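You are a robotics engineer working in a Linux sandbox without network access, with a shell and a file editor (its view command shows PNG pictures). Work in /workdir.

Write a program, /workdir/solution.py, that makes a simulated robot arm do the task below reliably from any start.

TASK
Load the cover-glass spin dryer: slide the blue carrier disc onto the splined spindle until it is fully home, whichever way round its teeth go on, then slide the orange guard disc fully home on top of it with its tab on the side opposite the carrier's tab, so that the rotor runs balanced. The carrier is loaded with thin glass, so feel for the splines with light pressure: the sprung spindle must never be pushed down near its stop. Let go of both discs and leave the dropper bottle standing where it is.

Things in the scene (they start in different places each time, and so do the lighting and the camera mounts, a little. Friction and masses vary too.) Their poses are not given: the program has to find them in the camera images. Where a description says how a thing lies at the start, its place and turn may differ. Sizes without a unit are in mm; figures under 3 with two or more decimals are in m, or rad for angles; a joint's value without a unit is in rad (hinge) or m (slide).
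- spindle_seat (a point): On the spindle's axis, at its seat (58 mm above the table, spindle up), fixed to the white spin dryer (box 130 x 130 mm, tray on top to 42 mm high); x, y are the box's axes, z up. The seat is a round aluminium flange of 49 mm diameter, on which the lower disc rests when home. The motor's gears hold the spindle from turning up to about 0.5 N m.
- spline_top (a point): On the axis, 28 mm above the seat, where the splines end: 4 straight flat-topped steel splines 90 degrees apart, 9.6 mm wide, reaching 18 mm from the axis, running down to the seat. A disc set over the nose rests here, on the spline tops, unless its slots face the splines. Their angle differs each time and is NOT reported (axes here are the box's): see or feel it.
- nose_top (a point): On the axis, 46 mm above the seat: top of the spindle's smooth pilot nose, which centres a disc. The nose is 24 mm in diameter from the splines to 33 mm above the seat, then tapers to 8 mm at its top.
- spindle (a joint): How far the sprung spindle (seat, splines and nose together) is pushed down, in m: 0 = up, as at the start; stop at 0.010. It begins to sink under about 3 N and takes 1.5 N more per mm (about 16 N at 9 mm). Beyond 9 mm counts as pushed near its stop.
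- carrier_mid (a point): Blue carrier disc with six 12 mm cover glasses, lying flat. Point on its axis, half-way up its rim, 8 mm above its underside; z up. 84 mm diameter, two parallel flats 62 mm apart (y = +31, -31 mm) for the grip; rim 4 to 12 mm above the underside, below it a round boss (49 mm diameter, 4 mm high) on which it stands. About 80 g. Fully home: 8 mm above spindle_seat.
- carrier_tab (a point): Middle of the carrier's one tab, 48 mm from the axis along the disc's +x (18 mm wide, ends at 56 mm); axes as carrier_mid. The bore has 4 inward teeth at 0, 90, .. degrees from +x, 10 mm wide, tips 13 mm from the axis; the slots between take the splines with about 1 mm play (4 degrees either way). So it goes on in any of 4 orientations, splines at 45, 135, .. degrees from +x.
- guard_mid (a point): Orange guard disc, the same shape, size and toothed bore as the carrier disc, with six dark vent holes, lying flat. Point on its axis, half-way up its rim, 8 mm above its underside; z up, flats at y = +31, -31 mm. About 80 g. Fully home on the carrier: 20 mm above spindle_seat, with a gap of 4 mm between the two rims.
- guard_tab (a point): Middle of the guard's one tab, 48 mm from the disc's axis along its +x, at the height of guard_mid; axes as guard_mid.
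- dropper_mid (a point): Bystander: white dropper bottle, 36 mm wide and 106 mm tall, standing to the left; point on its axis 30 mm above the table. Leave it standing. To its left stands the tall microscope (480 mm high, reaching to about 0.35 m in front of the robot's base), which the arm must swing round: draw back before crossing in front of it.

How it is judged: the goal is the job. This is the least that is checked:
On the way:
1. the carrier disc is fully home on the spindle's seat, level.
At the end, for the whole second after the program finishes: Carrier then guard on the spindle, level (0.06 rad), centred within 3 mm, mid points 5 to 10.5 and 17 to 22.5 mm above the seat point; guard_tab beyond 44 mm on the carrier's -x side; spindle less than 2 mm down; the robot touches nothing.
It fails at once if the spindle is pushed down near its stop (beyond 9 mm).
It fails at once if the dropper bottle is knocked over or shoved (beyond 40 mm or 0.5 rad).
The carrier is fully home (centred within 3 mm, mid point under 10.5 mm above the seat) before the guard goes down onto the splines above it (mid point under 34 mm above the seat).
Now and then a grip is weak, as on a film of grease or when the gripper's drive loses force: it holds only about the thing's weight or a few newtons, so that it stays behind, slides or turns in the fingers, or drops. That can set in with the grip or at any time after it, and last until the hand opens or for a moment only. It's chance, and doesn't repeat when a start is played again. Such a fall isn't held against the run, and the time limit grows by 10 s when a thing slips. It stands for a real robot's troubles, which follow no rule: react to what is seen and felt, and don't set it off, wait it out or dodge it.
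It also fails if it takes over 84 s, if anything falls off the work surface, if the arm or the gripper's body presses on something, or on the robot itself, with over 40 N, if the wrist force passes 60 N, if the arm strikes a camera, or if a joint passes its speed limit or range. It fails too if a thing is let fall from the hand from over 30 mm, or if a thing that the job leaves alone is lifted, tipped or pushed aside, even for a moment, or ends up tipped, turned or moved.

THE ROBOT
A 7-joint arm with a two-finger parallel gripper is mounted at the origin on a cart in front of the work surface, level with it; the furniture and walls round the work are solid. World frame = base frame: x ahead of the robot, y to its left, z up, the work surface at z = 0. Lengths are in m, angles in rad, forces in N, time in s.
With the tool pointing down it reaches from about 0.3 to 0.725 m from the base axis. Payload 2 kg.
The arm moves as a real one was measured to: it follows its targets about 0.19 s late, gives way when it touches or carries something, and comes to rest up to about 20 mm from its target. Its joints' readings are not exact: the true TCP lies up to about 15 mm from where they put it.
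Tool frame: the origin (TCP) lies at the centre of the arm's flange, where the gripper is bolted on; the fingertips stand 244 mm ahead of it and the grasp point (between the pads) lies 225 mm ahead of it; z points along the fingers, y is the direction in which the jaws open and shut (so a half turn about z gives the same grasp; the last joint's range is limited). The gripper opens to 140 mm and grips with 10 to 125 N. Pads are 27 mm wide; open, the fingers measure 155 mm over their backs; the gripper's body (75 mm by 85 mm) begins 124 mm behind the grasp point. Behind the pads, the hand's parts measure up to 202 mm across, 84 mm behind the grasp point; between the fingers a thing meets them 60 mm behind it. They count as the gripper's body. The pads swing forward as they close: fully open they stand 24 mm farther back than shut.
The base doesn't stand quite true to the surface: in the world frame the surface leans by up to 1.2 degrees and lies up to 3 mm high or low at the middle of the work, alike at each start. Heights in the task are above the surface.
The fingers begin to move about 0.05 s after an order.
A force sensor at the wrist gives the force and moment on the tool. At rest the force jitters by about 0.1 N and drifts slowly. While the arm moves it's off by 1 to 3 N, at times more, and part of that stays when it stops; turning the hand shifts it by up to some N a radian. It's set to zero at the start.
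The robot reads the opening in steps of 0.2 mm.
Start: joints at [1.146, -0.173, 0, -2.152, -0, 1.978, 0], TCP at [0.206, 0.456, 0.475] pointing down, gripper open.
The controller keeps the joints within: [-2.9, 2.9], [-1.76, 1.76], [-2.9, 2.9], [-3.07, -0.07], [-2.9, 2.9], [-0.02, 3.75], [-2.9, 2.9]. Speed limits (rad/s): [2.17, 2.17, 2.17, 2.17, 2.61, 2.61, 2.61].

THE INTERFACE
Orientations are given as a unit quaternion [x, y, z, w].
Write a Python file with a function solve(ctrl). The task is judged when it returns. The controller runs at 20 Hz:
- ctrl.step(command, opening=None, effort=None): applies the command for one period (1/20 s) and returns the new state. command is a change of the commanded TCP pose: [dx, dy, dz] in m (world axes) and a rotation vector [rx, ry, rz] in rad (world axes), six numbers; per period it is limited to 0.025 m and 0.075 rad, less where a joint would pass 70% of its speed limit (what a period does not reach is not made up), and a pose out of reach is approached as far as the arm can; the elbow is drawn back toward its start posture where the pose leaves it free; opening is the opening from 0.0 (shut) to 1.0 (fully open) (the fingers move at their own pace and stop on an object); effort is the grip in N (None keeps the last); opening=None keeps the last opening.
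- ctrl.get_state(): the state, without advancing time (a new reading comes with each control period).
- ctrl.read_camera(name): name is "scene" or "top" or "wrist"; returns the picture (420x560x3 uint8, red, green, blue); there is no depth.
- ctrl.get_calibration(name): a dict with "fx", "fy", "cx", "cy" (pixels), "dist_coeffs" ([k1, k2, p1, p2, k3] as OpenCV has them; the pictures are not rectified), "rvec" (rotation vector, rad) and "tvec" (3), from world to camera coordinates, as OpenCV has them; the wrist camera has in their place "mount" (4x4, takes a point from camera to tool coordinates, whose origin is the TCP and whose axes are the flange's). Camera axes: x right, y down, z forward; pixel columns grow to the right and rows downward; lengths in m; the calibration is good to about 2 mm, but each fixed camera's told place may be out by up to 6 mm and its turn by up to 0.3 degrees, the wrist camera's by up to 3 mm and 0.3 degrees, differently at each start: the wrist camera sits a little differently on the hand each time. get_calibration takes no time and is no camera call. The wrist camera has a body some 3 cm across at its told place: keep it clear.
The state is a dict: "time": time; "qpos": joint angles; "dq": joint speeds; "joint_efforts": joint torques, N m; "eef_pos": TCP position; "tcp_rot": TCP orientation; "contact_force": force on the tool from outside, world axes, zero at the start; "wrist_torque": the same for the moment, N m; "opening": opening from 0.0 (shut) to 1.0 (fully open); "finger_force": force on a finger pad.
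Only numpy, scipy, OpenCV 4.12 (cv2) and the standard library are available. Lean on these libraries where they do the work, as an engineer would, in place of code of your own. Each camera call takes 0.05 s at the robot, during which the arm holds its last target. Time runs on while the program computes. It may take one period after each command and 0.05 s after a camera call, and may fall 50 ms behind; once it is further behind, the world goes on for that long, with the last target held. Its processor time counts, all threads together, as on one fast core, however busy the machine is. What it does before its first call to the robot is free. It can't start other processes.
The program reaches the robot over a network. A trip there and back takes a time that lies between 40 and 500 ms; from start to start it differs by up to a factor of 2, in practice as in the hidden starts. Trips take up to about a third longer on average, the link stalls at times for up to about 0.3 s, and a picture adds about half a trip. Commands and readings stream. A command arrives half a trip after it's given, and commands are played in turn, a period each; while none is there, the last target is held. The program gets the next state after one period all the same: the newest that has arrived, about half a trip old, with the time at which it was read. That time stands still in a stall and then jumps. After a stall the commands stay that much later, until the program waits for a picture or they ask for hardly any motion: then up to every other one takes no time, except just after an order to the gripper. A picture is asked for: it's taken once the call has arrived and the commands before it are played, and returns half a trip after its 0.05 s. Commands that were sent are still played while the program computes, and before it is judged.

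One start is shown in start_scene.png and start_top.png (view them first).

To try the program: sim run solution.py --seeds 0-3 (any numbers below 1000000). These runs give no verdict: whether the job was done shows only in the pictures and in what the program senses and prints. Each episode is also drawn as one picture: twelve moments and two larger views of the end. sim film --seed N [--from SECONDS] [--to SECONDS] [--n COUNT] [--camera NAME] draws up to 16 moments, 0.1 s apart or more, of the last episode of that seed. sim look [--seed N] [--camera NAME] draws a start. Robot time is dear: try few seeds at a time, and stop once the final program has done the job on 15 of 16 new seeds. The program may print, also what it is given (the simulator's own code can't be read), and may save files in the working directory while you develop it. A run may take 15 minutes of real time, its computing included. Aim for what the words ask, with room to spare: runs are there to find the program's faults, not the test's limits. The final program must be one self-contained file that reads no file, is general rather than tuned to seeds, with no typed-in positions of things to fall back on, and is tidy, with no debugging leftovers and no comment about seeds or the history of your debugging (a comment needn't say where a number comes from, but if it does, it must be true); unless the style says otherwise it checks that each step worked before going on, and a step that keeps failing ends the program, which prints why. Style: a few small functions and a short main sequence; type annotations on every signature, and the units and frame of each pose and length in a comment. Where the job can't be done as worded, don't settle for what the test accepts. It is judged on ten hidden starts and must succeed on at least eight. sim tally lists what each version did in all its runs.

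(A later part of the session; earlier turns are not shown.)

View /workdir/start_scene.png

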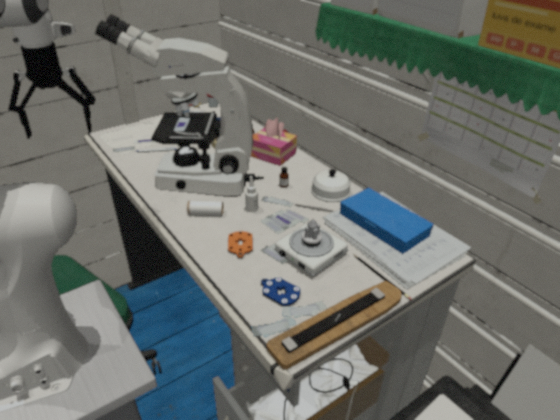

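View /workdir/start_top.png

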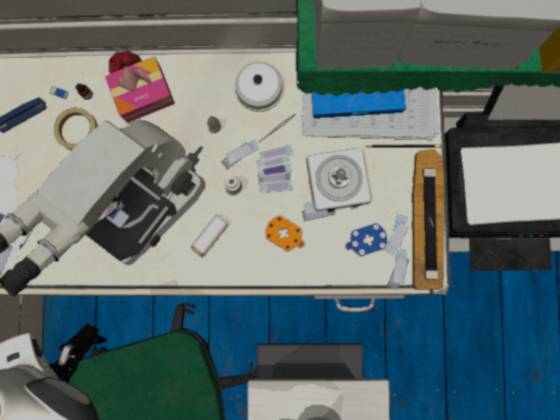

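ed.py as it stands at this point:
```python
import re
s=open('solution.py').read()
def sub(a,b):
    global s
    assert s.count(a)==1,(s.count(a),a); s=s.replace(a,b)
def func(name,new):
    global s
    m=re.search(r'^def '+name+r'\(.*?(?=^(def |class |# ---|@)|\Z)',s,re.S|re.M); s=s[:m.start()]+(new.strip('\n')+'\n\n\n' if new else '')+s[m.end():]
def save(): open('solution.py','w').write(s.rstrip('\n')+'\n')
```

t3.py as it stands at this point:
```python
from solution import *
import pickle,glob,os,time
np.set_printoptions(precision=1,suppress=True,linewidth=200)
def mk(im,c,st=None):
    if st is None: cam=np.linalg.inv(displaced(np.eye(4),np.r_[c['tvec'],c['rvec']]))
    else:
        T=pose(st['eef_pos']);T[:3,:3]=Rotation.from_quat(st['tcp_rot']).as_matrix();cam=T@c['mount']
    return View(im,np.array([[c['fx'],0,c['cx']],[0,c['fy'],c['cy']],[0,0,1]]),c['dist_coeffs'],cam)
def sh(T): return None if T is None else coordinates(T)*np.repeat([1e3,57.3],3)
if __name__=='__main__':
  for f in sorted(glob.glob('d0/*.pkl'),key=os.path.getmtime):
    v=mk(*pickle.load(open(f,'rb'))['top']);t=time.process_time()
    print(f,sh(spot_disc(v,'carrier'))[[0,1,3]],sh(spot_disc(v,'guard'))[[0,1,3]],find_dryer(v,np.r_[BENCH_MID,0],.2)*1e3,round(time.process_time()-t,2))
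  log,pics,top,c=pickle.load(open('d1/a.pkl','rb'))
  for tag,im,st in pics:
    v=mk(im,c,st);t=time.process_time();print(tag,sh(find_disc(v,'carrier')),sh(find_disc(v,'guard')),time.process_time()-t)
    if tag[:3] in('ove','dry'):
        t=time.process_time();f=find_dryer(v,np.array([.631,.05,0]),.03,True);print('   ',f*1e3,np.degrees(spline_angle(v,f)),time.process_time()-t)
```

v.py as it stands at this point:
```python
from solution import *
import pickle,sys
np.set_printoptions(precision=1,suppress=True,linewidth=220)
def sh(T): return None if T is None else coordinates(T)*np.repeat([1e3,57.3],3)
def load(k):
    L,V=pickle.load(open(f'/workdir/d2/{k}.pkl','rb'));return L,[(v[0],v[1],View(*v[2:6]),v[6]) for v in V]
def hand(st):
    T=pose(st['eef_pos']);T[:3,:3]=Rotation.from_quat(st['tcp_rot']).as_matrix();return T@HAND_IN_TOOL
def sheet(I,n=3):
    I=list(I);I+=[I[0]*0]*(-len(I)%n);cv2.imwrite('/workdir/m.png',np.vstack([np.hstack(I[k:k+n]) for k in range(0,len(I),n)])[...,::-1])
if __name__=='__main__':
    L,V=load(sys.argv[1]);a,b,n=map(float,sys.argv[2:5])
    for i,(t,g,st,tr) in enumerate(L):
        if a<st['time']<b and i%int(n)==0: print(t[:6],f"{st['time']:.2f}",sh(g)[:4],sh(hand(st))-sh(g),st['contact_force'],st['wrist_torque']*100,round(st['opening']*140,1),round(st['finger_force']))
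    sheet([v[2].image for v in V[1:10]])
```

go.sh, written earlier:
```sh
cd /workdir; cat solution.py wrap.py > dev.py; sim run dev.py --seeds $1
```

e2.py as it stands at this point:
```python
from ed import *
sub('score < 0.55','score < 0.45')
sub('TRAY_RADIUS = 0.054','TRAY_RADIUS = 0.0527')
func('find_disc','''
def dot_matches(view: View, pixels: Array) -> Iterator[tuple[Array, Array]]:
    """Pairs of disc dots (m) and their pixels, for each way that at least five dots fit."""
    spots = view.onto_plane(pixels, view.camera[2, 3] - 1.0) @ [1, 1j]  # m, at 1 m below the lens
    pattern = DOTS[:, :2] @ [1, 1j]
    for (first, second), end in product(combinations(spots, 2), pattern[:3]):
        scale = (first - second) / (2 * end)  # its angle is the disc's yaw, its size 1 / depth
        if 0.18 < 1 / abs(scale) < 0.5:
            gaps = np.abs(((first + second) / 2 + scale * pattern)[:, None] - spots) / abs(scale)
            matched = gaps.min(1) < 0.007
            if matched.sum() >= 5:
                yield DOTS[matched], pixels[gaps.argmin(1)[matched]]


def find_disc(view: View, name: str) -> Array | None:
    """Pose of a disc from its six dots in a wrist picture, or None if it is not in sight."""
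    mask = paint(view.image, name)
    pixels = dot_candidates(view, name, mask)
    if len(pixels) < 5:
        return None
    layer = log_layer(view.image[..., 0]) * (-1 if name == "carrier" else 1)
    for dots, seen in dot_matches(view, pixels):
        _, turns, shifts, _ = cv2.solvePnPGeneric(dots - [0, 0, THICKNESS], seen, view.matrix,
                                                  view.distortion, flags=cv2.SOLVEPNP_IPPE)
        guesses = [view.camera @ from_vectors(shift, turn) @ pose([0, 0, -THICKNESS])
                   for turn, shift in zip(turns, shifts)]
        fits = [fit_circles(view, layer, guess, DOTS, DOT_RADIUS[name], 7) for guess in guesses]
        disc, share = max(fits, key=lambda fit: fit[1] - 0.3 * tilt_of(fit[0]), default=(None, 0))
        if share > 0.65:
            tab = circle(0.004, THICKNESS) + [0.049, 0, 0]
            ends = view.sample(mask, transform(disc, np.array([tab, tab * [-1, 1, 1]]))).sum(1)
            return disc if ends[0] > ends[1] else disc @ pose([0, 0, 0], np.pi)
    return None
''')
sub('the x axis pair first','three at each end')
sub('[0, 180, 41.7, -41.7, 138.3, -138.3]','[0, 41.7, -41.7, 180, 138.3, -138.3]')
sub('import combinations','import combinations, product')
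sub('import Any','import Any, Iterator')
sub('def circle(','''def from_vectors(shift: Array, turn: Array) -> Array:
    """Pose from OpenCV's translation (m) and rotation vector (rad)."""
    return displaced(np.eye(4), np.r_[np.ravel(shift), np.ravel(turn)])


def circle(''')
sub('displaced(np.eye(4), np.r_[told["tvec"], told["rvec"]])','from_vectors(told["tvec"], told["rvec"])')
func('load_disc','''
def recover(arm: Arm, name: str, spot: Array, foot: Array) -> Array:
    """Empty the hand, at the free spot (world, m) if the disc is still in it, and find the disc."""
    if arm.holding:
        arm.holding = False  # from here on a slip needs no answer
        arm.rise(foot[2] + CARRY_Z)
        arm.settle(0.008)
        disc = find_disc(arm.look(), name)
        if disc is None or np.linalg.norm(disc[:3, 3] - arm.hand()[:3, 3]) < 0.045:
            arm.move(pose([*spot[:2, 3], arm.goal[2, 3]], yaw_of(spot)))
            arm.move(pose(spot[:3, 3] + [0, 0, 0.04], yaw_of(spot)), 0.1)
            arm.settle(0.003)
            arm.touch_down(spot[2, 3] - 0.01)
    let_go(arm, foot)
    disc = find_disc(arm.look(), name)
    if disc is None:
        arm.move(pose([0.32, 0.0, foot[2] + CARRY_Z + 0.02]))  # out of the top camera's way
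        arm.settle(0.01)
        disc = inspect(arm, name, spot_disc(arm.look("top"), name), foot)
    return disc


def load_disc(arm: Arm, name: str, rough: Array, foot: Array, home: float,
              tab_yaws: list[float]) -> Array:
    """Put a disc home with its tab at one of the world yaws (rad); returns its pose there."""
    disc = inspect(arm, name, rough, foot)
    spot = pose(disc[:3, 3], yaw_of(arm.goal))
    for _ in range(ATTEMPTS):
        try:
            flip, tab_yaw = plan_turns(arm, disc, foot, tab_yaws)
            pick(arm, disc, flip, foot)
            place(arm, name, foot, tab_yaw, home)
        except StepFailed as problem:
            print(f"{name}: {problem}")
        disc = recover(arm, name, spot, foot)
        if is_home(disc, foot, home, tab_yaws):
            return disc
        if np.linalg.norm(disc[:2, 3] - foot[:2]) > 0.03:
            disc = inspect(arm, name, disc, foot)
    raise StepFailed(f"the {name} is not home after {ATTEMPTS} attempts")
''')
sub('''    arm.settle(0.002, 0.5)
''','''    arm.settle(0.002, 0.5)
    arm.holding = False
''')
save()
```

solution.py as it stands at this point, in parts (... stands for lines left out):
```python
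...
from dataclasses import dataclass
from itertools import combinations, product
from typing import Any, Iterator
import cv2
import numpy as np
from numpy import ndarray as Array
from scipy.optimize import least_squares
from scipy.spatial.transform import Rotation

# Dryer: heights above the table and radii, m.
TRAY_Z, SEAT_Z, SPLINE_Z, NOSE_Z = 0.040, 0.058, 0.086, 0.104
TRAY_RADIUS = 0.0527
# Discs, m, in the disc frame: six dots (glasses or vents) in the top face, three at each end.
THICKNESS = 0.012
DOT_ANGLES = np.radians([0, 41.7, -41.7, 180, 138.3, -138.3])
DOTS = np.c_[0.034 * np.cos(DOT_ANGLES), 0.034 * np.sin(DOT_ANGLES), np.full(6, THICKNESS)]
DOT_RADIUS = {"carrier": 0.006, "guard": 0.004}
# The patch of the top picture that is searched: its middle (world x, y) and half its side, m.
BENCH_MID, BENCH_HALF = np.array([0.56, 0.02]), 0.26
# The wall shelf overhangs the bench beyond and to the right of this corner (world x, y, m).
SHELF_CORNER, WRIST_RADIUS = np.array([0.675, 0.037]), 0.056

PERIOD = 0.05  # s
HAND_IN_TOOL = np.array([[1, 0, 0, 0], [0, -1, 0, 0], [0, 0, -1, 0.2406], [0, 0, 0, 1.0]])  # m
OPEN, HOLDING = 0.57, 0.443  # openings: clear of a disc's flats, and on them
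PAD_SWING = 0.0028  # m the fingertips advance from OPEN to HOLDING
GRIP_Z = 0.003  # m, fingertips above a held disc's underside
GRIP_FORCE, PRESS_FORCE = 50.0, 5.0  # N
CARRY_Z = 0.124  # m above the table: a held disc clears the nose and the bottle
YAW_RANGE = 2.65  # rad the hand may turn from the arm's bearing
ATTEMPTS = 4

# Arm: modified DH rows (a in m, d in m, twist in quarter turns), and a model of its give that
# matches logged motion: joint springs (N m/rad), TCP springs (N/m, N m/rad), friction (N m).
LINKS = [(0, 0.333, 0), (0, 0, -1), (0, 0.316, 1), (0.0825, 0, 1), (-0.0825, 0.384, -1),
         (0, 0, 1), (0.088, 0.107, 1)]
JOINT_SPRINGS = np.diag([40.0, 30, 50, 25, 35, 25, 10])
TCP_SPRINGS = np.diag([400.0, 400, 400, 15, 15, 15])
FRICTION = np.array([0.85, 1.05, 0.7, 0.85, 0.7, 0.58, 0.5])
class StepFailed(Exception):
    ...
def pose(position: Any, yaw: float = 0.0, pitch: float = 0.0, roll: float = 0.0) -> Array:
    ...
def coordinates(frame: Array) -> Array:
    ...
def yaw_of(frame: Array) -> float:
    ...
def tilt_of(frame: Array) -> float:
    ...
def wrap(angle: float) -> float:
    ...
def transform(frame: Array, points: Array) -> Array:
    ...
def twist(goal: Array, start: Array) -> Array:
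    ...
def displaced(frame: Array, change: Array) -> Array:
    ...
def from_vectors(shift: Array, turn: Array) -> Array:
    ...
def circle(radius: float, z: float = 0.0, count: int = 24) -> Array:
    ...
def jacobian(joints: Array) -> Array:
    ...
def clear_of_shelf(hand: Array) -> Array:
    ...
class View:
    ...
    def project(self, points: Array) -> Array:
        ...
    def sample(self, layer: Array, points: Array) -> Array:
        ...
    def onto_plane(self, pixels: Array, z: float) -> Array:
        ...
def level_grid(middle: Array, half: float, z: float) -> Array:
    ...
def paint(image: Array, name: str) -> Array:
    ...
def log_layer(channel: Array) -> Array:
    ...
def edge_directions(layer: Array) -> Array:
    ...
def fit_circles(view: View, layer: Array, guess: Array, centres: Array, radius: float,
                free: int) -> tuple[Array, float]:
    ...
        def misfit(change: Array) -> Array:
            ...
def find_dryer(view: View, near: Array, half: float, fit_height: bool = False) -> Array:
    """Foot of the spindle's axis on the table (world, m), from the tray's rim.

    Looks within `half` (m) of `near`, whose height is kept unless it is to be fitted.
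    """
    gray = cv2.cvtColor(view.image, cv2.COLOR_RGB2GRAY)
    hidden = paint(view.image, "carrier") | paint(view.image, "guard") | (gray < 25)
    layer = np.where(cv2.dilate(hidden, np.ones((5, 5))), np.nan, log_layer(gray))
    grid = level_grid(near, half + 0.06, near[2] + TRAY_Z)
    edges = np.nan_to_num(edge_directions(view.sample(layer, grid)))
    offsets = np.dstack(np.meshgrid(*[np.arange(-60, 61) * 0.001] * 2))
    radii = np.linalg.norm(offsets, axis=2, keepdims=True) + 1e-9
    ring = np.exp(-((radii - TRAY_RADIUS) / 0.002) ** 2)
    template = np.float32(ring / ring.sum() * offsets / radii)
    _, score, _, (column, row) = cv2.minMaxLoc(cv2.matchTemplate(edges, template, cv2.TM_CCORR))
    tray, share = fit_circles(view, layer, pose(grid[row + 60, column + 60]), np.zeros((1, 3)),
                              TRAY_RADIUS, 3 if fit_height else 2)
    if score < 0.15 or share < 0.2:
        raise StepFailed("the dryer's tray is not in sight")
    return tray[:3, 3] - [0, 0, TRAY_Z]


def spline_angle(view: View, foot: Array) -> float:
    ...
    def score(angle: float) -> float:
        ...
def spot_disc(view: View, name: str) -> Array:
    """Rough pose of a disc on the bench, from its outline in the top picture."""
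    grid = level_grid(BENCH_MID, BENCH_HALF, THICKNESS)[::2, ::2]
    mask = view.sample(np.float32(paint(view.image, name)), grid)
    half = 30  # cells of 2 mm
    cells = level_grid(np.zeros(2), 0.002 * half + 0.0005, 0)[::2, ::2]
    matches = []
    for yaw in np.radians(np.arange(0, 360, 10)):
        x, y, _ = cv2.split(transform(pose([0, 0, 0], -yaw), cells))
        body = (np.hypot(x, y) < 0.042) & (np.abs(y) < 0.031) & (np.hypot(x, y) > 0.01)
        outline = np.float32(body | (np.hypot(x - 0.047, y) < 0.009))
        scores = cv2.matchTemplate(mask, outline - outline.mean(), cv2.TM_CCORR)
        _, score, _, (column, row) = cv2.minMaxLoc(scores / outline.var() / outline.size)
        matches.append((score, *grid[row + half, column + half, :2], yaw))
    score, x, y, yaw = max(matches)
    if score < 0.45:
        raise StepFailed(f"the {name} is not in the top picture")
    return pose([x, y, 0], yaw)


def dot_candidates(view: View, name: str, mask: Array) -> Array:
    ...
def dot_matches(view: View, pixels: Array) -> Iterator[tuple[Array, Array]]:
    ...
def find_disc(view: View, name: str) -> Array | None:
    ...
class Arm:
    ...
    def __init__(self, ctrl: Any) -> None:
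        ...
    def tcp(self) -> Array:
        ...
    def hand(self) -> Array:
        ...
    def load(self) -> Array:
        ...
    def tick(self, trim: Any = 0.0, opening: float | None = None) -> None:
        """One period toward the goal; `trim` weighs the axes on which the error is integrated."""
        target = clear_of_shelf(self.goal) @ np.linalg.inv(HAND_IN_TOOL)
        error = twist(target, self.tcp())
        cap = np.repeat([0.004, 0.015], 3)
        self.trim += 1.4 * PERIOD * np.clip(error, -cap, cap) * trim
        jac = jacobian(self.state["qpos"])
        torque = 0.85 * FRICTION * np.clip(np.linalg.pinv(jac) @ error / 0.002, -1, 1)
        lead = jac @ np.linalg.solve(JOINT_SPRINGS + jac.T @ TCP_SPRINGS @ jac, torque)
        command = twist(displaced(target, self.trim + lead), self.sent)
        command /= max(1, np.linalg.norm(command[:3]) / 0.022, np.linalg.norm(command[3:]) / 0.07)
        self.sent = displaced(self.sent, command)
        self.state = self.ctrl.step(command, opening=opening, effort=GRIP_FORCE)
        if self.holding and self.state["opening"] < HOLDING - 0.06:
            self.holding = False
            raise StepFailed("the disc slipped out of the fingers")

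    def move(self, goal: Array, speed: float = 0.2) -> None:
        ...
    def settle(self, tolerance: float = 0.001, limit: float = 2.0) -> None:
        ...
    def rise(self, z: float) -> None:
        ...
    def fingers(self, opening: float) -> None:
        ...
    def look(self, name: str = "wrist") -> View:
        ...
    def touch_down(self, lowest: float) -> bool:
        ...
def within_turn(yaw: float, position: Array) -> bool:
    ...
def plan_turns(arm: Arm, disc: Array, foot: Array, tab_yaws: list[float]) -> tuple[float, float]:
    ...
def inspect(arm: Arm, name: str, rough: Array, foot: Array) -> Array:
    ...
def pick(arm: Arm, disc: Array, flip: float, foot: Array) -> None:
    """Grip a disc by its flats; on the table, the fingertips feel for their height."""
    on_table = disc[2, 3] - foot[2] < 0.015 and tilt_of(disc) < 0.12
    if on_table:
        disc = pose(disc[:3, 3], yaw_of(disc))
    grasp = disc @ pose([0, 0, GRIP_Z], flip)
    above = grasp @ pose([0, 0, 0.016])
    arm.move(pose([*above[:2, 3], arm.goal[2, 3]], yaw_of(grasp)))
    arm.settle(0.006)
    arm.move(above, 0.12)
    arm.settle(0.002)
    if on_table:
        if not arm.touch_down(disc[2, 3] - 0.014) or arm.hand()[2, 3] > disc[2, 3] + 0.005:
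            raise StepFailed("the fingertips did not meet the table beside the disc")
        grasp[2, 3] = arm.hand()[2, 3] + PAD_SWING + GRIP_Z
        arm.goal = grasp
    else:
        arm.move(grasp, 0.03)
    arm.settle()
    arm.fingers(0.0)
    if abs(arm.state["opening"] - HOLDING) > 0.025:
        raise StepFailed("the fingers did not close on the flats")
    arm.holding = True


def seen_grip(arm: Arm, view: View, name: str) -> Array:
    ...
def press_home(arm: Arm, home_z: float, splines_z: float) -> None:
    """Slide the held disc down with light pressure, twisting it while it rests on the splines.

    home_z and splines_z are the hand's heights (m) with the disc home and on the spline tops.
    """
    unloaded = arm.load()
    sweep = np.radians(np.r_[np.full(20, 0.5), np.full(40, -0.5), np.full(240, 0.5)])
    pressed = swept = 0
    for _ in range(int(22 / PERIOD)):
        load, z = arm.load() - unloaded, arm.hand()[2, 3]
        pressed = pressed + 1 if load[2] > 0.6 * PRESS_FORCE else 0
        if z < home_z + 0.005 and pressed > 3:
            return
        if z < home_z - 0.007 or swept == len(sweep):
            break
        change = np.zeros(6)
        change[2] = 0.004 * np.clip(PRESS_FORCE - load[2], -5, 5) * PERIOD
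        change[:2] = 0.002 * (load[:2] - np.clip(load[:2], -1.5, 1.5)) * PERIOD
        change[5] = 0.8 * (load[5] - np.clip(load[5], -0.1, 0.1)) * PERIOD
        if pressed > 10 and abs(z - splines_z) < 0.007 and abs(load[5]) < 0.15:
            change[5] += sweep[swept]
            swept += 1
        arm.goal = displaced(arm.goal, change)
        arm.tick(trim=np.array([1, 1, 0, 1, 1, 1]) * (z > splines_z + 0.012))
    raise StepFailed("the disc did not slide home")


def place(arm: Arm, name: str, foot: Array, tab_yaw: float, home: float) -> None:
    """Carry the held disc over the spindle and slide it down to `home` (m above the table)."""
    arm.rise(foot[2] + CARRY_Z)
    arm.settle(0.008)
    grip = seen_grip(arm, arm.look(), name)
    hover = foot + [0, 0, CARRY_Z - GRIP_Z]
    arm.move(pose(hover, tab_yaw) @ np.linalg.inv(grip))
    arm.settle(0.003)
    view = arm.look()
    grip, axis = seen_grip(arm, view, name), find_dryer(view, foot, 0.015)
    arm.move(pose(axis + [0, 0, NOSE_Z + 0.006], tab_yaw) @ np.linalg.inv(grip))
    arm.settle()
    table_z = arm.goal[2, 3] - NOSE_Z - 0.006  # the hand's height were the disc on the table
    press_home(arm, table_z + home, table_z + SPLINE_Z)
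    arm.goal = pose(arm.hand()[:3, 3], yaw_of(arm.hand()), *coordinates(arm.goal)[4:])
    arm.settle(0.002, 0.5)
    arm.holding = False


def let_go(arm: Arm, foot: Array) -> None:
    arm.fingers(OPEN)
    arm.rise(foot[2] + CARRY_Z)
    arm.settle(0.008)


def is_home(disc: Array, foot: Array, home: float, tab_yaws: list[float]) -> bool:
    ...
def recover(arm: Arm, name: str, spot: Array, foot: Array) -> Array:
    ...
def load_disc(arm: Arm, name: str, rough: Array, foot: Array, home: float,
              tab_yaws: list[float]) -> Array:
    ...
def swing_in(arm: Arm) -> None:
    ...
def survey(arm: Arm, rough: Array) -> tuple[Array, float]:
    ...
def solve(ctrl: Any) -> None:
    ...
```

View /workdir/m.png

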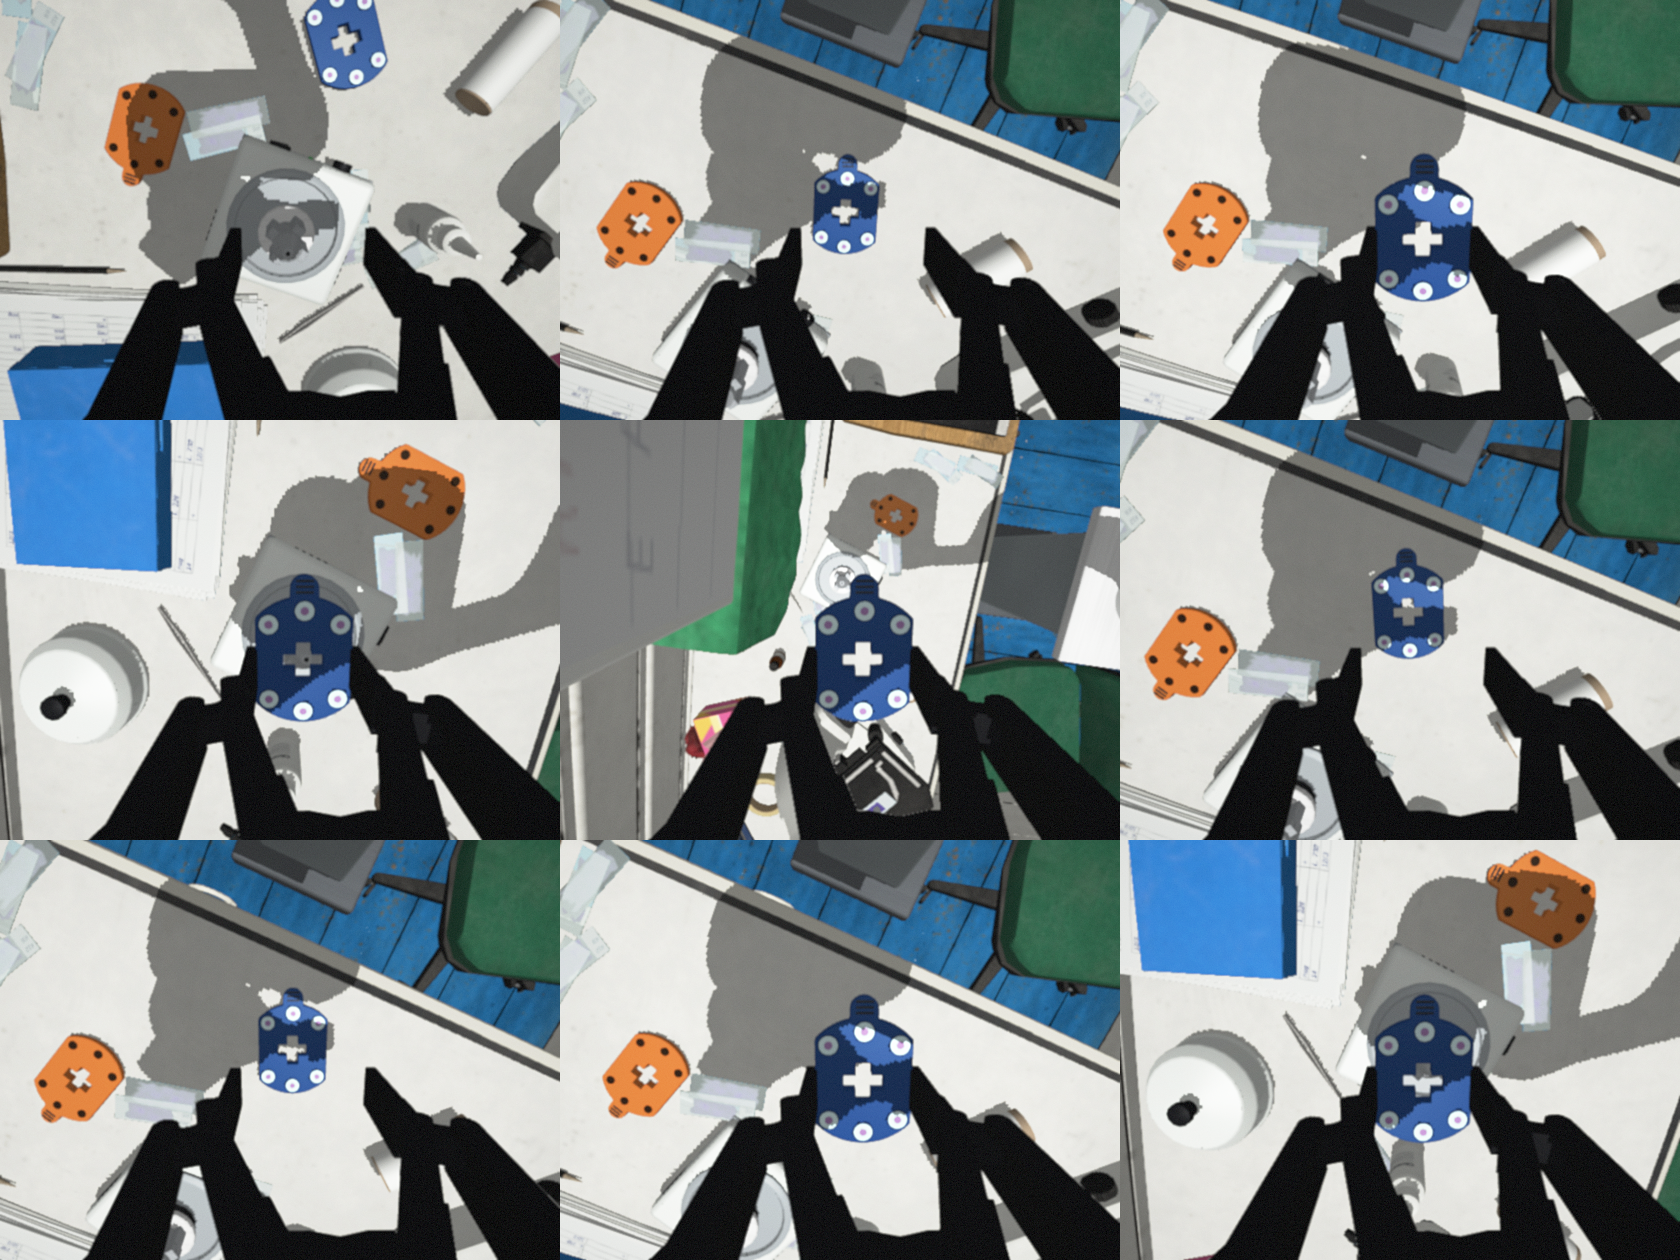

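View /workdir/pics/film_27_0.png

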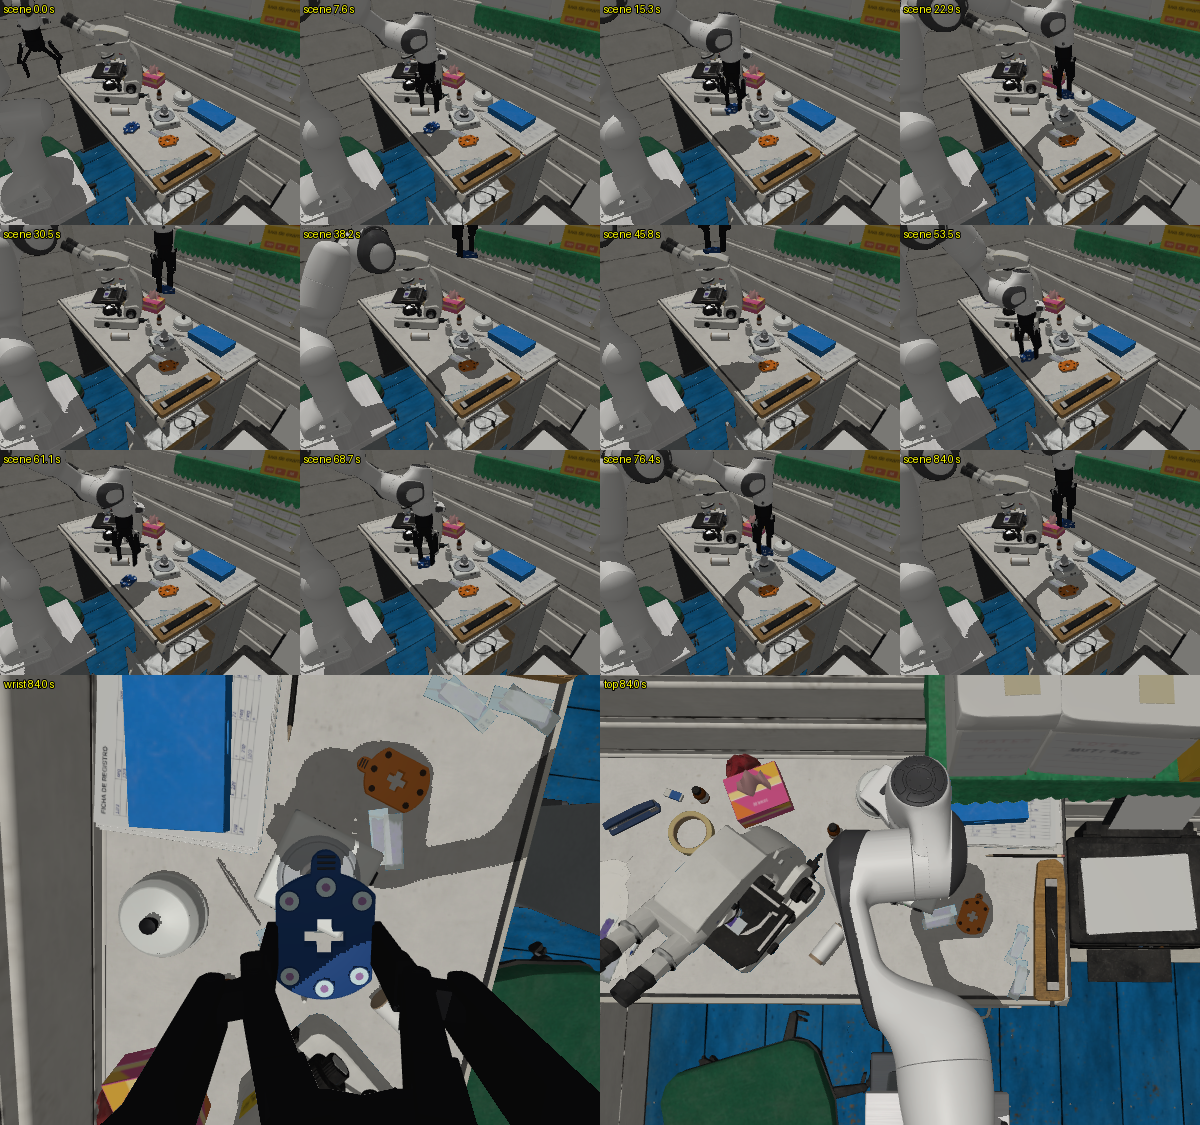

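```bash
cd /workdir; cat > e3.py <<'E'
from ed import *
sub('np.clip(PRESS_FORCE - load[2], -5, 5)','np.clip(load[2] - PRESS_FORCE, -5, 5)')
sub('0.57, 0.443','0.57, 0.425')
sub('PAD_SWING = 0.0028  # m the fingertips advance from OPEN to HOLDING\nGRIP_Z = 0.003','TOUCH_LIFT = 0.0043  # m the open hand rises from the table to grip; the pads then swing forward\nGRIP_Z = 0.004')
sub('+ PAD_SWING + GRIP_Z','+ TOUCH_LIFT')
sub('''    grid = level_grid(near, half + 0.06, near[2] + TRAY_Z)
    edges = np.nan_to_num(edge_directions(view.sample(layer, grid)))
''','')
sub('''    _, score, _, (column, row) = cv2.minMaxLoc(cv2.matchTemplate(edges, template, cv2.TM_CCORR))
    tray, share = fit_circles(view, layer, pose(grid[row + 60, column + 60]), np.zeros((1, 3)),
                              TRAY_RADIUS, 3 if fit_height else 2)
''','''    matches = []
    for lift in np.arange(-0.024, 0.025, 0.008) if fit_height else [0.0]:
        grid = level_grid(near, half + 0.06, near[2] + TRAY_Z + lift)
        edges = np.nan_to_num(edge_directions(view.sample(layer, grid)))
        _, score, _, (column, row) = cv2.minMaxLoc(cv2.matchTemplate(edges, template, cv2.TM_CCORR))
        matches.append((score, *grid[row + 60, column + 60]))
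    score, *middle = max(matches)
    tray, share = fit_circles(view, layer, pose(middle), np.zeros((1, 3)), TRAY_RADIUS,
                              3 if fit_height else 2)
''')
save()
E
python3 e3.py; python3 t3.py | tail -14 | grep '^ '; sh go.sh 0
```

```text
    [632.3  41.   25.4] 52.0 0.132872431
    [636.4  42.9  19.4] 53.0 0.1366428019999999
    [637.2  42.8  17.8] 52.0 0.13547121199999967
    [636.3  43.4  20.1] 52.0 0.13799552399999993
seed 0: stopped at 104.01 s: out of time (104.01 s, 0.65 s of it while the program computed)
  peaks (forces smoothed over 0.04 s; joint_speed as a share of its limit): {'wrist_N': 12.67, 'joint_speed': 0.56}
  printed:
    id 841851
    5.1 find_dryer [637.6  42.3  18.7] 
    5.1 survey [637.6  42.3  18.7] 52.0 
    7.2 inspect [ 477.    98.2    5.3 -162.9   -0.4   -0.1] 
    7.2 plan_turns 180.0 -83.0 
    12.9 pick  [477.2  98.7  13.1  17.2  -0.1   0.1]
    14.9 seen_grip [  -1.9    0.7   -3.3 -179.9    0.3   -0.3] 
    17.9 seen_grip [  -1.8    0.9   -3.1 -179.8    1.    -0.5] 
    17.9 find_dryer [638.   43.7  18.7] 
    carrier: the disc did not slide home
    33.9 recover [ 482.9   96.8    5.4 -160.2   -0.1    0.1] 
    34.9 inspect [ 483.    97.1    5.6 -160.1    0.3    0.4] 
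    34.9 plan_turns 180.0 -83.0 
    40.4 pick  [483.3  97.1  13.2  20.   -0.   -0. ]
    42.3 seen_grip [  -1.5    0.7   -3.2 -179.9   -0.2   -0.1] 
    45.3 seen_grip [  -1.3    0.9   -3.1 -180.    -0.1   -0.7] 
    45.3 find_dryer [638.1  43.2  18.7] 
    carrier: the disc did not slide home
    59.6 recover [ 477.9   95.4    6.3 -160.3   -0.5   -0.5] 
    60.4 inspect [ 478.    96.7    5.5 -160.3    0.9   -0.7] 
    60.4 plan_turns 180.0 -83.0 
    65.9 pick  [478.1  96.4  13.4  19.7  -0.   -0. ]
    68.0 seen_grip [  -0.4    0.7   -5.9 -179.8    3.2   -0.3] 
    71.2 seen_grip [  -0.3    0.8   -6.  -179.8    3.6    0.2] 
    71.2 find_dryer [638.2  44.1  18.7] 
    carrier: the disc did not slide home
    85.9 recover [ 478.6   96.4    4.8 -160.     0.5   -0.3] 
    86.8 inspect [ 478.1   96.2    6.1 -160.    -0.4   -0.2] 
    86.8 plan_turns 180.0 -83.0 
    92.1 pick  [478.6  96.   13.3  20.   -0.1  -0. ]
    94.1 seen_grip [  -1.1    0.7   -2.9 -180.    -0.1   -0.4] 
    97.3 seen_grip [  -0.7    0.9   -3.6 -180.     0.7   -0.4] 
    97.3 find_dryer [638.   43.3  18.7] 
    carrier: the disc did not slide home
seed 0 drawn, picture: /workdir/pics/film_28_0.png
1 run
```

```bash
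cd /workdir; python3 v.py 841851 19.4 26.5 3;python3 v.py 841851 65 77 6; cat > t4.py <<'E'
from v import *
import t3
log,pics,top,c=pickle.load(open('d1/a.pkl','rb'));L,V=load(841851)
Vs=[t3.mk(im,c,st) for _,im,st in pics[:4]]+[V[1][2],V[4][2]]
I=[]
for v in Vs:
    a=np.linspace(0,2*np.pi,600);r=np.linspace(.015,.065,250)
    P=np.dstack([.6405+np.outer(r,np.cos(a)),.043+np.outer(r,np.sin(a)),np.full((250,600),.046)]);I.append(v.sample(v.image,P))
    for rr in(.045,.05,.055): I[-1][int((rr-.015)/.05*249),::6]=[255,0,0]
sheet(I,2)
E
python3 t4.py
```

View /workdir/m.png

```text
place 19.43 [638.6  45.6 131.8  96.8] [ 1.  -0.7  0.4  0.   0.9 -2.5] [-1.4  0.  -1.1] [ 2.  13.6  0.6] 60.9 22
place 19.56 [638.6  45.6 131.8  96.8] [ 0.9 -0.7  0.2 -0.   0.9 -2.5] [-1.2  0.  -1. ] [ 3.4 13.2  0.5] 60.9 22
place 19.73 [638.6  45.6 131.8  96.8] [ 0.8 -0.7 -0.1 -0.   0.9 -2.5] [-1.3  0.1 -0.9] [ 3.4 13.5  0.9] 60.9 22
place 19.88 [638.6  45.6 131.8  96.8] [ 0.7 -0.7 -0.3 -0.1  0.9 -2.5] [-1.6  0.  -0.9] [ 3.3 14.2  0.5] 60.9 22
press_ 20.02 [638.6  45.6 129.8  96.8] [ 0.6 -0.5  1.6 -0.1  0.9 -2.5] [-1.4  0.2 -0.8] [ 3.4 14.4  0.1] 60.9 22
press_ 20.17 [638.6  45.6 126.8  96.8] [ 0.5 -0.4  4.4 -0.1  0.9 -2.4] [-1.4  0.2 -0.6] [ 3.3 15.2  0.2] 60.9 22
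press_ 20.32 [638.6  45.6 123.9  96.8] [ 0.4 -0.4  6.1 -0.1  0.9 -2.5] [-1.2  0.  -0.7] [ 2.8 13.5  0. ] 60.9 22
press_ 20.47 [638.6  45.6 120.9  96.8] [-0.4 -0.4  6.7 -0.1  0.9 -2.5] [-1.3 -0.2 -1. ] [ 3.  13.9  0.5] 60.9 22
press_ 20.62 [638.6  45.6 117.9  96.8] [-1.  -0.4  6.9 -0.1  0.9 -2.6] [-1.2  0.1 -1.2] [ 2.4 13.5  0.5] 60.9 22
press_ 20.77 [638.6  45.6 114.9  96.8] [-1.2 -0.3  7.1 -0.1  0.9 -2.5] [-1.7  0.2 -0.8] [ 2.5 15.3  0.7] 60.9 22
press_ 20.93 [638.6  45.6 112.   96.8] [-1.2 -0.3  6.8 -0.1  0.8 -2.5] [-1.9  0.  -1.3] [ 2.3 15.6  0.2] 60.9 22
press_ 21.07 [638.6  45.6 109.   96.8] [-0.8 -0.2  6.8 -0.1  0.8 -2.5] [-1.4  0.  -0.9] [ 3.4 14.9  0.8] 60.9 22
press_ 21.23 [638.6  45.6 106.1  96.8] [-0.4 -0.1  6.8 -0.1  0.8 -2.5] [-1.1 -0.1 -0.6] [ 3.  14.2 -0.2] 60.9 22
press_ 21.38 [638.6  45.6 103.2  96.8] [-0.6 -0.1  6.6 -0.1  0.8 -2.5] [-1.7  0.2 -0.4] [ 3.5 14.8 -0. ] 60.9 22
press_ 21.52 [638.6  45.6 100.3  96.8] [-0.7  0.   6.5 -0.1  0.8 -2.5] [-1.7  0.8 -0.7] [14.5 16.8  0.1] 60.9 22
press_ 21.68 [638.6  45.6  97.4  96.8] [-1.1  0.4  7.  -0.1  0.8 -2.5] [-1.7  0.4 -1.2] [10.8 20.3 -0.2] 60.9 22
press_ 21.82 [638.6  45.6  94.4  96.8] [-1.1  0.6  7.1 -0.1  0.8 -2.5] [-1.1  0.6 -0.8] [16.2 18.5  0.3] 60.9 22
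press_ 21.98 [638.6  45.6  91.6  96.8] [-1.1  0.6  7.  -0.1  0.8 -2.5] [-1.8 -0.  -0.5] [ 2.7 22.   0. ] 60.9 21
press_ 22.12 [638.6  45.6  88.8  96.8] [-1.4  0.7  6.7 -0.1  0.8 -2.5] [-1.8  0.6 -0.7] [26.3 22.7  0.9] 60.9 21
press_ 22.15 [638.6  45.6  85.9  96.8] [-1.4  0.7  9.2 -0.1  0.8 -2.5] [-2.   1.  -0.8] [32.8 24.9  1.5] 60.9 21
press_ 22.42 [638.6  45.6  82.9  96.8] [-1.3  1.   7.7 -0.   0.8 -2.4] [-2.   1.2 -0.7] [33.3 29.6  1.8] 60.9 21
press_ 22.57 [638.6  45.6  80.   96.8] [-1.3  1.   9.5 -0.   0.8 -2.4] [-2.1  1.2 -0.4] [33.3 34.1  1.2] 60.9 21
press_ 22.71 [638.6  45.6  77.3  96.8] [-1.5  1.  10.8 -0.   0.8 -2.4] [-1.5  0.9 -0.6] [29.4 26.8  2.2] 60.9 21
press_ 22.88 [638.6  45.7  74.3  96.8] [-1.5  1.1 10.5  0.   0.8 -2.5] [-1.7  1.6 -0.6] [33.3 23.6  0.5] 60.9 21
press_ 23.01 [638.6  45.7  71.5  96.8] [-1.5  1.1 10.4  0.   0.8 -2.5] [-2.1  1.1 -0.3] [37.2 22.6  2.2] 60.9 21
press_ 23.18 [638.6  45.7  68.8  96.8] [-1.6  1.2 10.   0.   0.8 -2.4] [-2.   1.  -0.9] [34.  17.3  1. ] 60.9 21
press_ 23.32 [638.6  45.7  65.9  96.8] [-1.9  1.3 10.1  0.   0.8 -2.3] [-1.5  1.  -0.8] [29.   9.9  2.1] 60.9 21
press_ 23.48 [638.6  45.7  63.1  96.8] [-1.9  1.3 10.5  0.1  0.8 -2.2] [-1.5  0.3  0.6] [11.6 15.  -0.9] 60.9 21
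press_ 23.62 [638.6  45.7  61.3  96.8] [-1.7  1.3 11.5  0.1  0.8 -2.1] [-2.2  0.   1.8] [ 1.7 35.4 -0.9] 60.9 21
recove 23.77 [638.6  45.7  74.   96.8] [-1.4  1.3 -2.   0.1  0.8 -2.1] [-2.3 -0.1  2.5] [-3.4 36.7  0.3] 60.9 22
recove 23.92 [638.6  45.7 102.   96.8] [ -1.4   1.3 -31.6   0.1   0.8  -2. ] [-2.1 -0.2  2.1] [-2.  31.1 -0.3] 60.9 23
recove 24.06 [638.6  45.7 130.   96.8] [ -1.3   1.3 -61.3   0.1   0.8  -1.8] [-2.2 -0.1  1.3] [-2.  36.  -0.4] 60.9 24
recove 24.06 [638.6  45.7 142.7  96.8] [ -1.3   1.3 -74.    0.1   0.8  -1.8] [-2.2 -0.1  1.3] [-2.  36.  -0.4] 60.9 24
recove 24.38 [638.6  45.7 142.7  96.8] [ -0.5   1.2 -52.8  -0.    0.8  -2.1] [-3.2  0.3 -2.6] [-4.4 59.1 -1. ] 60.9 23
recove 24.50 [638.6  45.7 142.7  96.8] [  0.5   1.  -28.8  -0.1   0.9  -2.4] [-1.9 -0.6 -1.3] [ 3.3 12.5 -0.1] 60.9 23
recove 24.68 [638.6  45.7 142.7  96.8] [ 3.1  1.  -1.3 -0.2  0.9 -3.2] [-1.8  0.3  0.7] [ 2.3 15.6 -0. ] 60.9 23
recove 24.82 [638.6  45.7 142.7  96.8] [ 2.8  1.   4.5 -0.2  0.9 -3.3] [-1.6  0.5 -0.9] [ 5.5 15.1  0.2] 60.9 23
recove 24.98 [638.6  45.7 142.7  96.8] [ 1.8  0.8  4.1 -0.2  0.9 -3.1] [-1.6 -0.1 -1.1] [ 2.3 18.7  0.5] 60.9 23
recove 25.38 [636.5  46.3 142.7  95.8] [ 2.3 -0.  -1.   0.8  0.9 -2.6] [-1.5  0.1 -1. ] [ 3.4 14.8  0.6] 60.9 22
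recove 25.53 [626.6  49.5 142.7  91.1] [11.9 -3.2 -1.3  5.5  1.  -2.6] [-1.3  0.1 -0.7] [ 3.3 11.5  1.7] 60.9 22
recove 25.68 [610.2  54.9 142.7  83.3] [24.3 -8.8 -2.4 11.4  1.  -2.1] [-1.8 -0.1 -0.8] [-0.9  7.9  2.4] 60.9 22
recove 25.78 [589.3  61.7 142.7  73.4] [ 39.1 -14.2  -3.5  18.4   0.8  -1.2] [-1.5  0.2 -1.2] [-2.2 13.5  1.8] 60.9 22
recove 25.98 [565.9  69.3 142.7  62.2] [ 49.2 -14.5  -3.9  20.8   0.6  -0.4] [-0.9  0.3 -0.6] [ 2.5 -7.3 -1.3] 60.9 22
recove 26.13 [541.7  77.1 142.7  50.8] [ 60.6 -16.1  -2.6  27.5   0.8  -0.2] [-0.2  0.1 -1.3] [ 5.  -2.6  3.6] 60.9 22
recove 26.28 [518.9  84.6 142.7  39.9] [ 70.1 -19.8  -2.   30.9   0.9  -0.1] [ 0.   0.3 -0.9] [-3.1 -9.7  1.6] 60.9 22
recove 26.43 [499.3  90.9 142.7  30.6] [ 69.4 -19.2  -2.4  29.9   1.1  -0.1] [ 0.8 -1.1 -1.2] [-1.4 -6.3  0.9] 60.9 22
pick 65.26 [478.   96.7  11.6  19.7] [ 0.6 -0.5 -0.6  0.  -0.1 -0.1] [ 1.6 -1.  -0.1] [-4.9  1.  -1.8] 79.8 0
pick 65.56 [478.   96.7  11.6  19.7] [ 0.2 -0.4 -0.6  0.  -0.  -0. ] [-6.2 -2.1 32.4] [-10.9 256.2  10. ] 60.2 34
pick 65.86 [478.   96.7  11.6  19.7] [ 0.1 -0.3  1.8  0.  -0.  -0. ] [ 1.6 -1.2 -0.7] [-5.4 -0.3 -1.7] 59.3 51
place 66.16 [478.   96.7  45.6  19.7] [  0.   -0.3 -32.3   0.   -0.   -0. ] [ 1.8 -1.4 -0.8] [-6.1 -0.5 -1.4] 59.3 51
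place 66.46 [478.   96.7 119.7  19.7] [ -1.4  -0.6 -94.9   0.    0.6   0.1] [ 0.9 -0.6 -3.2] [-2.6  0.9 -1.4] 59.3 51
place 66.75 [478.   96.7 142.7  19.7] [  3.8   0.2 -46.5  -0.    0.5   0. ] [ 1.4 -0.9 -0.3] [-2.  -7.3 -1.4] 59.3 51
place 67.06 [478.   96.7 142.7  19.7] [ 2.1  0.   5.2 -0.1 -0.4 -0.1] [ 1.7 -1.2 -0.2] [-5.9  4.2 -0.8] 58.6 57
place 67.36 [478.   96.7 142.7  19.7] [-1.4 -0.6  3.3 -0.1  0.1 -0. ] [ 1.3 -1.1 -0.7] [-5.4  1.9 -0.7] 58.6 57
place 67.67 [478.   96.7 142.7  19.7] [-3.5 -1.  -1.7 -0.1  0.6  0.1] [ 1.8 -1.1 -1.1] [-5.3 -3.5 -1.2] 58.6 57
place 68.33 [489.9  92.7 142.8  25.4] [-14.1   3.2  -2.2  -5.8   0.2   0.1] [ 1.4 -1.1 -0.8] [-4.8 -2.2 -2. ] 58.6 57
place 68.62 [526.8  80.4 143.3  43.2] [-40.5  14.4  -1.2 -17.5  -0.8   0.2] [ 1.1 -0.3 -0.9] [-2.   5.7 -2. ] 58.6 57
place 68.92 [574.   64.6 143.8  65.9] [-52.5  19.1  -0.3 -23.1  -1.6   0.3] [-0.  -0.2 -0.7] [-3.1  0.7 -1.4] 58.6 57
place 69.21 [616.1  50.5 144.3  86.1] [-50.6  18.4  -1.1 -22.4  -1.5   0.1] [ 0.1 -0.2 -0.9] [ 1.8 -3.1 -0.2] 58.6 57
place 69.52 [637.7  43.3 144.6  96.5] [-27.8   9.6  -3.  -12.2  -0.9  -0.1] [-0.1  0.2 -0.8] [ 3.1 -8.7  1.7] 58.6 57
place 69.83 [638.2  43.1 144.6  96.7] [-6.3  3.5 -5.1 -2.1  0.1 -1.5] [-1.   0.4 -1.2] [10.3  4.3  0.8] 58.6 57
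place 70.12 [638.2  43.1 144.6  96.7] [-5.   3.5 -4.7 -0.9  0.2 -1.7] [-1.4  0.3 -1.1] [10.7 10.6 -0.4] 58.6 57
place 70.42 [638.2  43.1 144.6  96.7] [-3.8  2.3 -4.3 -0.6  0.5 -1.9] [-1.5  0.2 -0.8] [11.9 11.9 -0. ] 58.6 57
place 70.72 [638.2  43.1 144.6  96.7] [-1.8  1.6 -3.3 -0.4  0.6 -2.2] [-1.7  0.1 -1. ] [11.7 13.2 -0. ] 58.6 57
place 71.28 [638.3  43.3 143.6  96.8] [-0.3  0.9  0.6 -0.2  0.7 -2.6] [-1.7  0.2 -1.2] [11.4 14.3 -0.2] 58.6 57
place 71.58 [638.9  44.8 134.6  96.8] [-1.  -1.7  8.9 -0.1  0.5 -3. ] [-1.7 -0.2 -0.7] [12.5 13.1  0.5] 58.6 57
place 71.88 [638.9  44.8 134.6  96.8] [-1.6 -1.7  1.   0.2  0.8 -2.5] [-1.4 -0.2 -1.4] [14.3 11.9  0.1] 58.6 57
place 72.18 [638.9  44.8 134.6  96.8] [-0.7 -1.2  1.2  0.2  0.8 -2.6] [-1.3 -0.2 -1. ] [13.4 11.9  0.2] 58.6 57
place 72.47 [638.9  44.8 134.6  96.8] [-0.5 -0.6  1.4  0.1  0.8 -2.6] [-1.2  0.2 -0.9] [13.4 12.2 -0.2] 58.6 57
place 72.78 [638.9  44.8 134.6  96.8] [-0.7  0.1  0.8 -0.1  0.8 -2.6] [-1.3 -0.2 -0.8] [13.6 13.1  0.3] 58.6 57
press_ 73.08 [638.9  44.8 130.7  96.8] [-0.7  0.2  4.2 -0.1  0.8 -2.5] [-1.3  0.  -1. ] [14.3 11.4 -0.1] 58.6 57
press_ 73.38 [638.9  44.8 124.8  96.8] [ 0.6  0.3  6.9 -0.2  0.8 -2.6] [-1.8 -0.4 -1.3] [13.2 13.5  0. ] 58.6 57
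press_ 73.68 [638.9  44.8 119.   96.8] [ 1.7  0.5  6.3 -0.2  0.8 -2.6] [-1.3  0.1 -0.8] [15.  12.4  0.6] 58.6 57
press_ 73.98 [638.9  44.8 113.1  96.8] [ 1.3  0.7  6.4 -0.2  0.8 -2.6] [-1.5  0.2 -0.8] [14.6 13.8 -0.2] 58.6 57
press_ 74.28 [638.9  44.8 107.3  96.8] [ 0.8  0.5  6.5 -0.2  0.9 -2.6] [-1.6  0.1 -1. ] [14.4 13.9 -0.4] 58.6 57
press_ 74.58 [638.9  44.8 101.3  96.8] [-0.4  0.6  6.9 -0.1  0.8 -2.4] [-2.5  0.3  0.6] [17.5 43.8 -1.8] 58.6 57
press_ 74.88 [638.9  44.8  97.4  96.8] [-1.   0.9  8.8 -0.1  0.8 -2.4] [-2.2  0.8 -0.6] [42.3 40.  -1.5] 58.6 57
press_ 75.19 [638.9  44.8  92.3  96.8] [-1.1  1.3  9.1 -0.2  0.8 -2.4] [-2.8  1.1  1.2] [40.1 57.3 -4.1] 58.6 57
press_ 75.48 [638.9  44.8  87.7  96.8] [-1.7  1.5  7.7 -0.2  0.8 -2.4] [-2.3  0.7 -1.2] [35.3 38.9  0.2] 58.6 57
press_ 75.78 [638.9  44.8  82.1  96.8] [-1.6  1.7  7.6 -0.1  0.7 -2.3] [-2.3  0.8 -0.3] [35.7 40.8 -0.2] 58.6 57
press_ 76.08 [638.9  44.8  76.7  96.8] [-1.6  1.9  8.1 -0.1  0.7 -2.4] [-2.5  0.5 -0.5] [34.  39.9 -0.4] 58.6 57
press_ 76.38 [638.9  44.8  71.   96.8] [-1.7  1.9  8.1 -0.2  0.7 -2.3] [-2.2  0.9 -0.4] [39.6 32.8 -0.2] 58.6 57
recove 76.68 [638.9  44.8  73.9  96.8] [-1.7  2.   0.2 -0.1  0.7 -2.1] [-3.1  0.9  2.3] [22.2 64.6 -2.8] 58.6 57
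recove 76.98 [638.9  44.8 128.9  96.8] [ -1.3   2.  -54.8  -0.1   0.7  -2.2] [-4.6  0.9  2.5] [ 28.2 117.5  -2.9] 58.6 57
```

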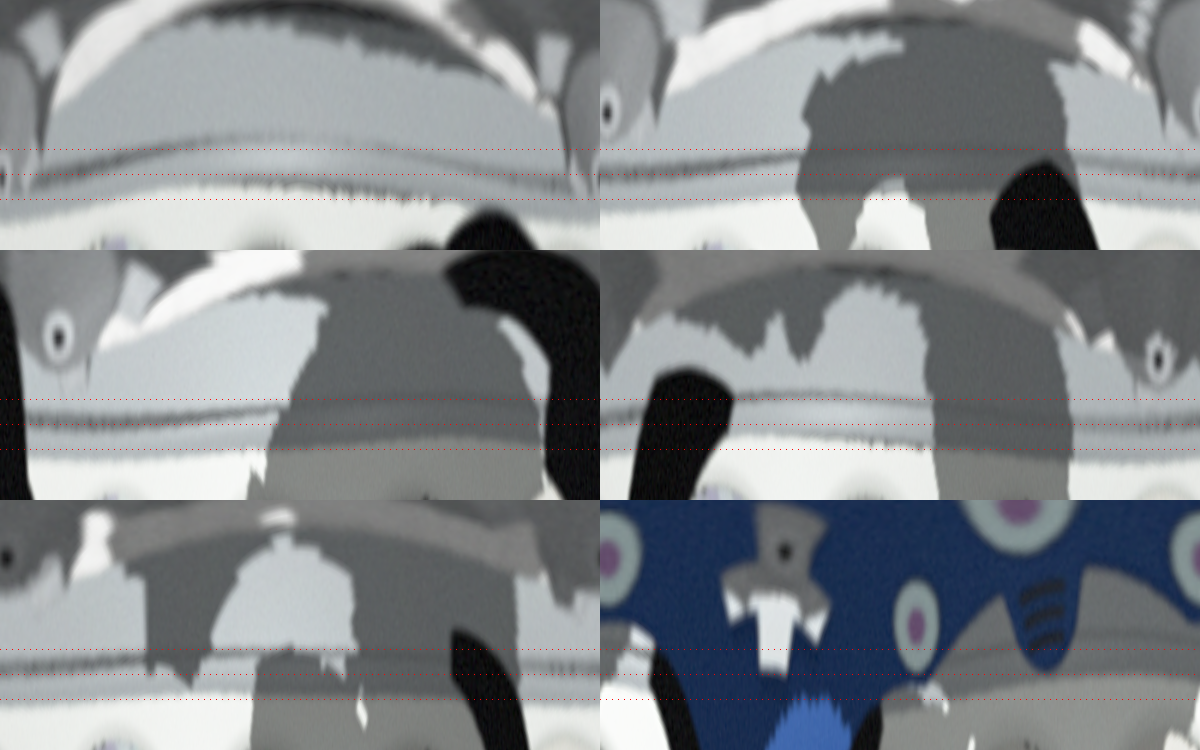

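```bash
cd /workdir; cat > e4.py <<'E'
from ed import *
sub('TRAY_RADIUS = 0.0527','TRAY_RADIUS = 0.054')
sub('GRIP_FORCE, PRESS_FORCE = 50.0, 5.0','CLOSE_FORCE, GRIP_FORCE, PRESS_FORCE = 15.0, 40.0, 5.0')
sub('''        self.state = self.ctrl.step(command, opening=opening, effort=GRIP_FORCE)
''','''        self.state = self.ctrl.step(command, opening=opening,
                                    effort=GRIP_FORCE if self.holding else CLOSE_FORCE)
''')
sub('''    arm.settle(0.002, 0.5)
    arm.holding = False
''','''    arm.settle(0.002, 0.5)
    arm.fingers(OPEN)
''')
sub('''    arm.fingers(OPEN)
    arm.rise(foot[2] + CARRY_Z)''','''    if arm.state["opening"] < OPEN - 0.05:
        arm.fingers(OPEN)
    arm.rise(foot[2] + CARRY_Z)''')
sub('0.57, 0.425','0.57, 0.435')
sub('''        if z < home_z + 0.005 and pressed > 3:
            return
        if z < home_z - 0.007 or swept == len(sweep):
''','''        if (z < home_z + 0.008 and pressed > 3) or z < home_z - 0.009:
            return
        if swept == len(sweep):
''')
sub('abs(z - splines_z) < 0.007','z < splines_z + 0.008')
save()
E
python3 e4.py; python3 t3.py | tail -14 | grep '^ '; python3 - <<'E'
from v import *
L,V=load(841851)
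f=find_dryer(V[1][2],np.array([.632,.05,0]),.03,True);print(f*1e3,spline_angle(V[1][2],f)*57.3,find_dryer(V[4][2],f,.015)*1e3)
E
```

```text
    [637.2  41.2  17.1] 52.0 0.15200758800000003
    [639.4  43.1  12.6] 53.0 0.14130937399999954
    [639.4  44.1  11. ] 52.0 0.14820279600000053
    [639.1  42.3  13.2] 52.0 0.15091097799999975
[640.   42.5  11.4] 53.00390405381579 [637.5  45.5  11.4]
```

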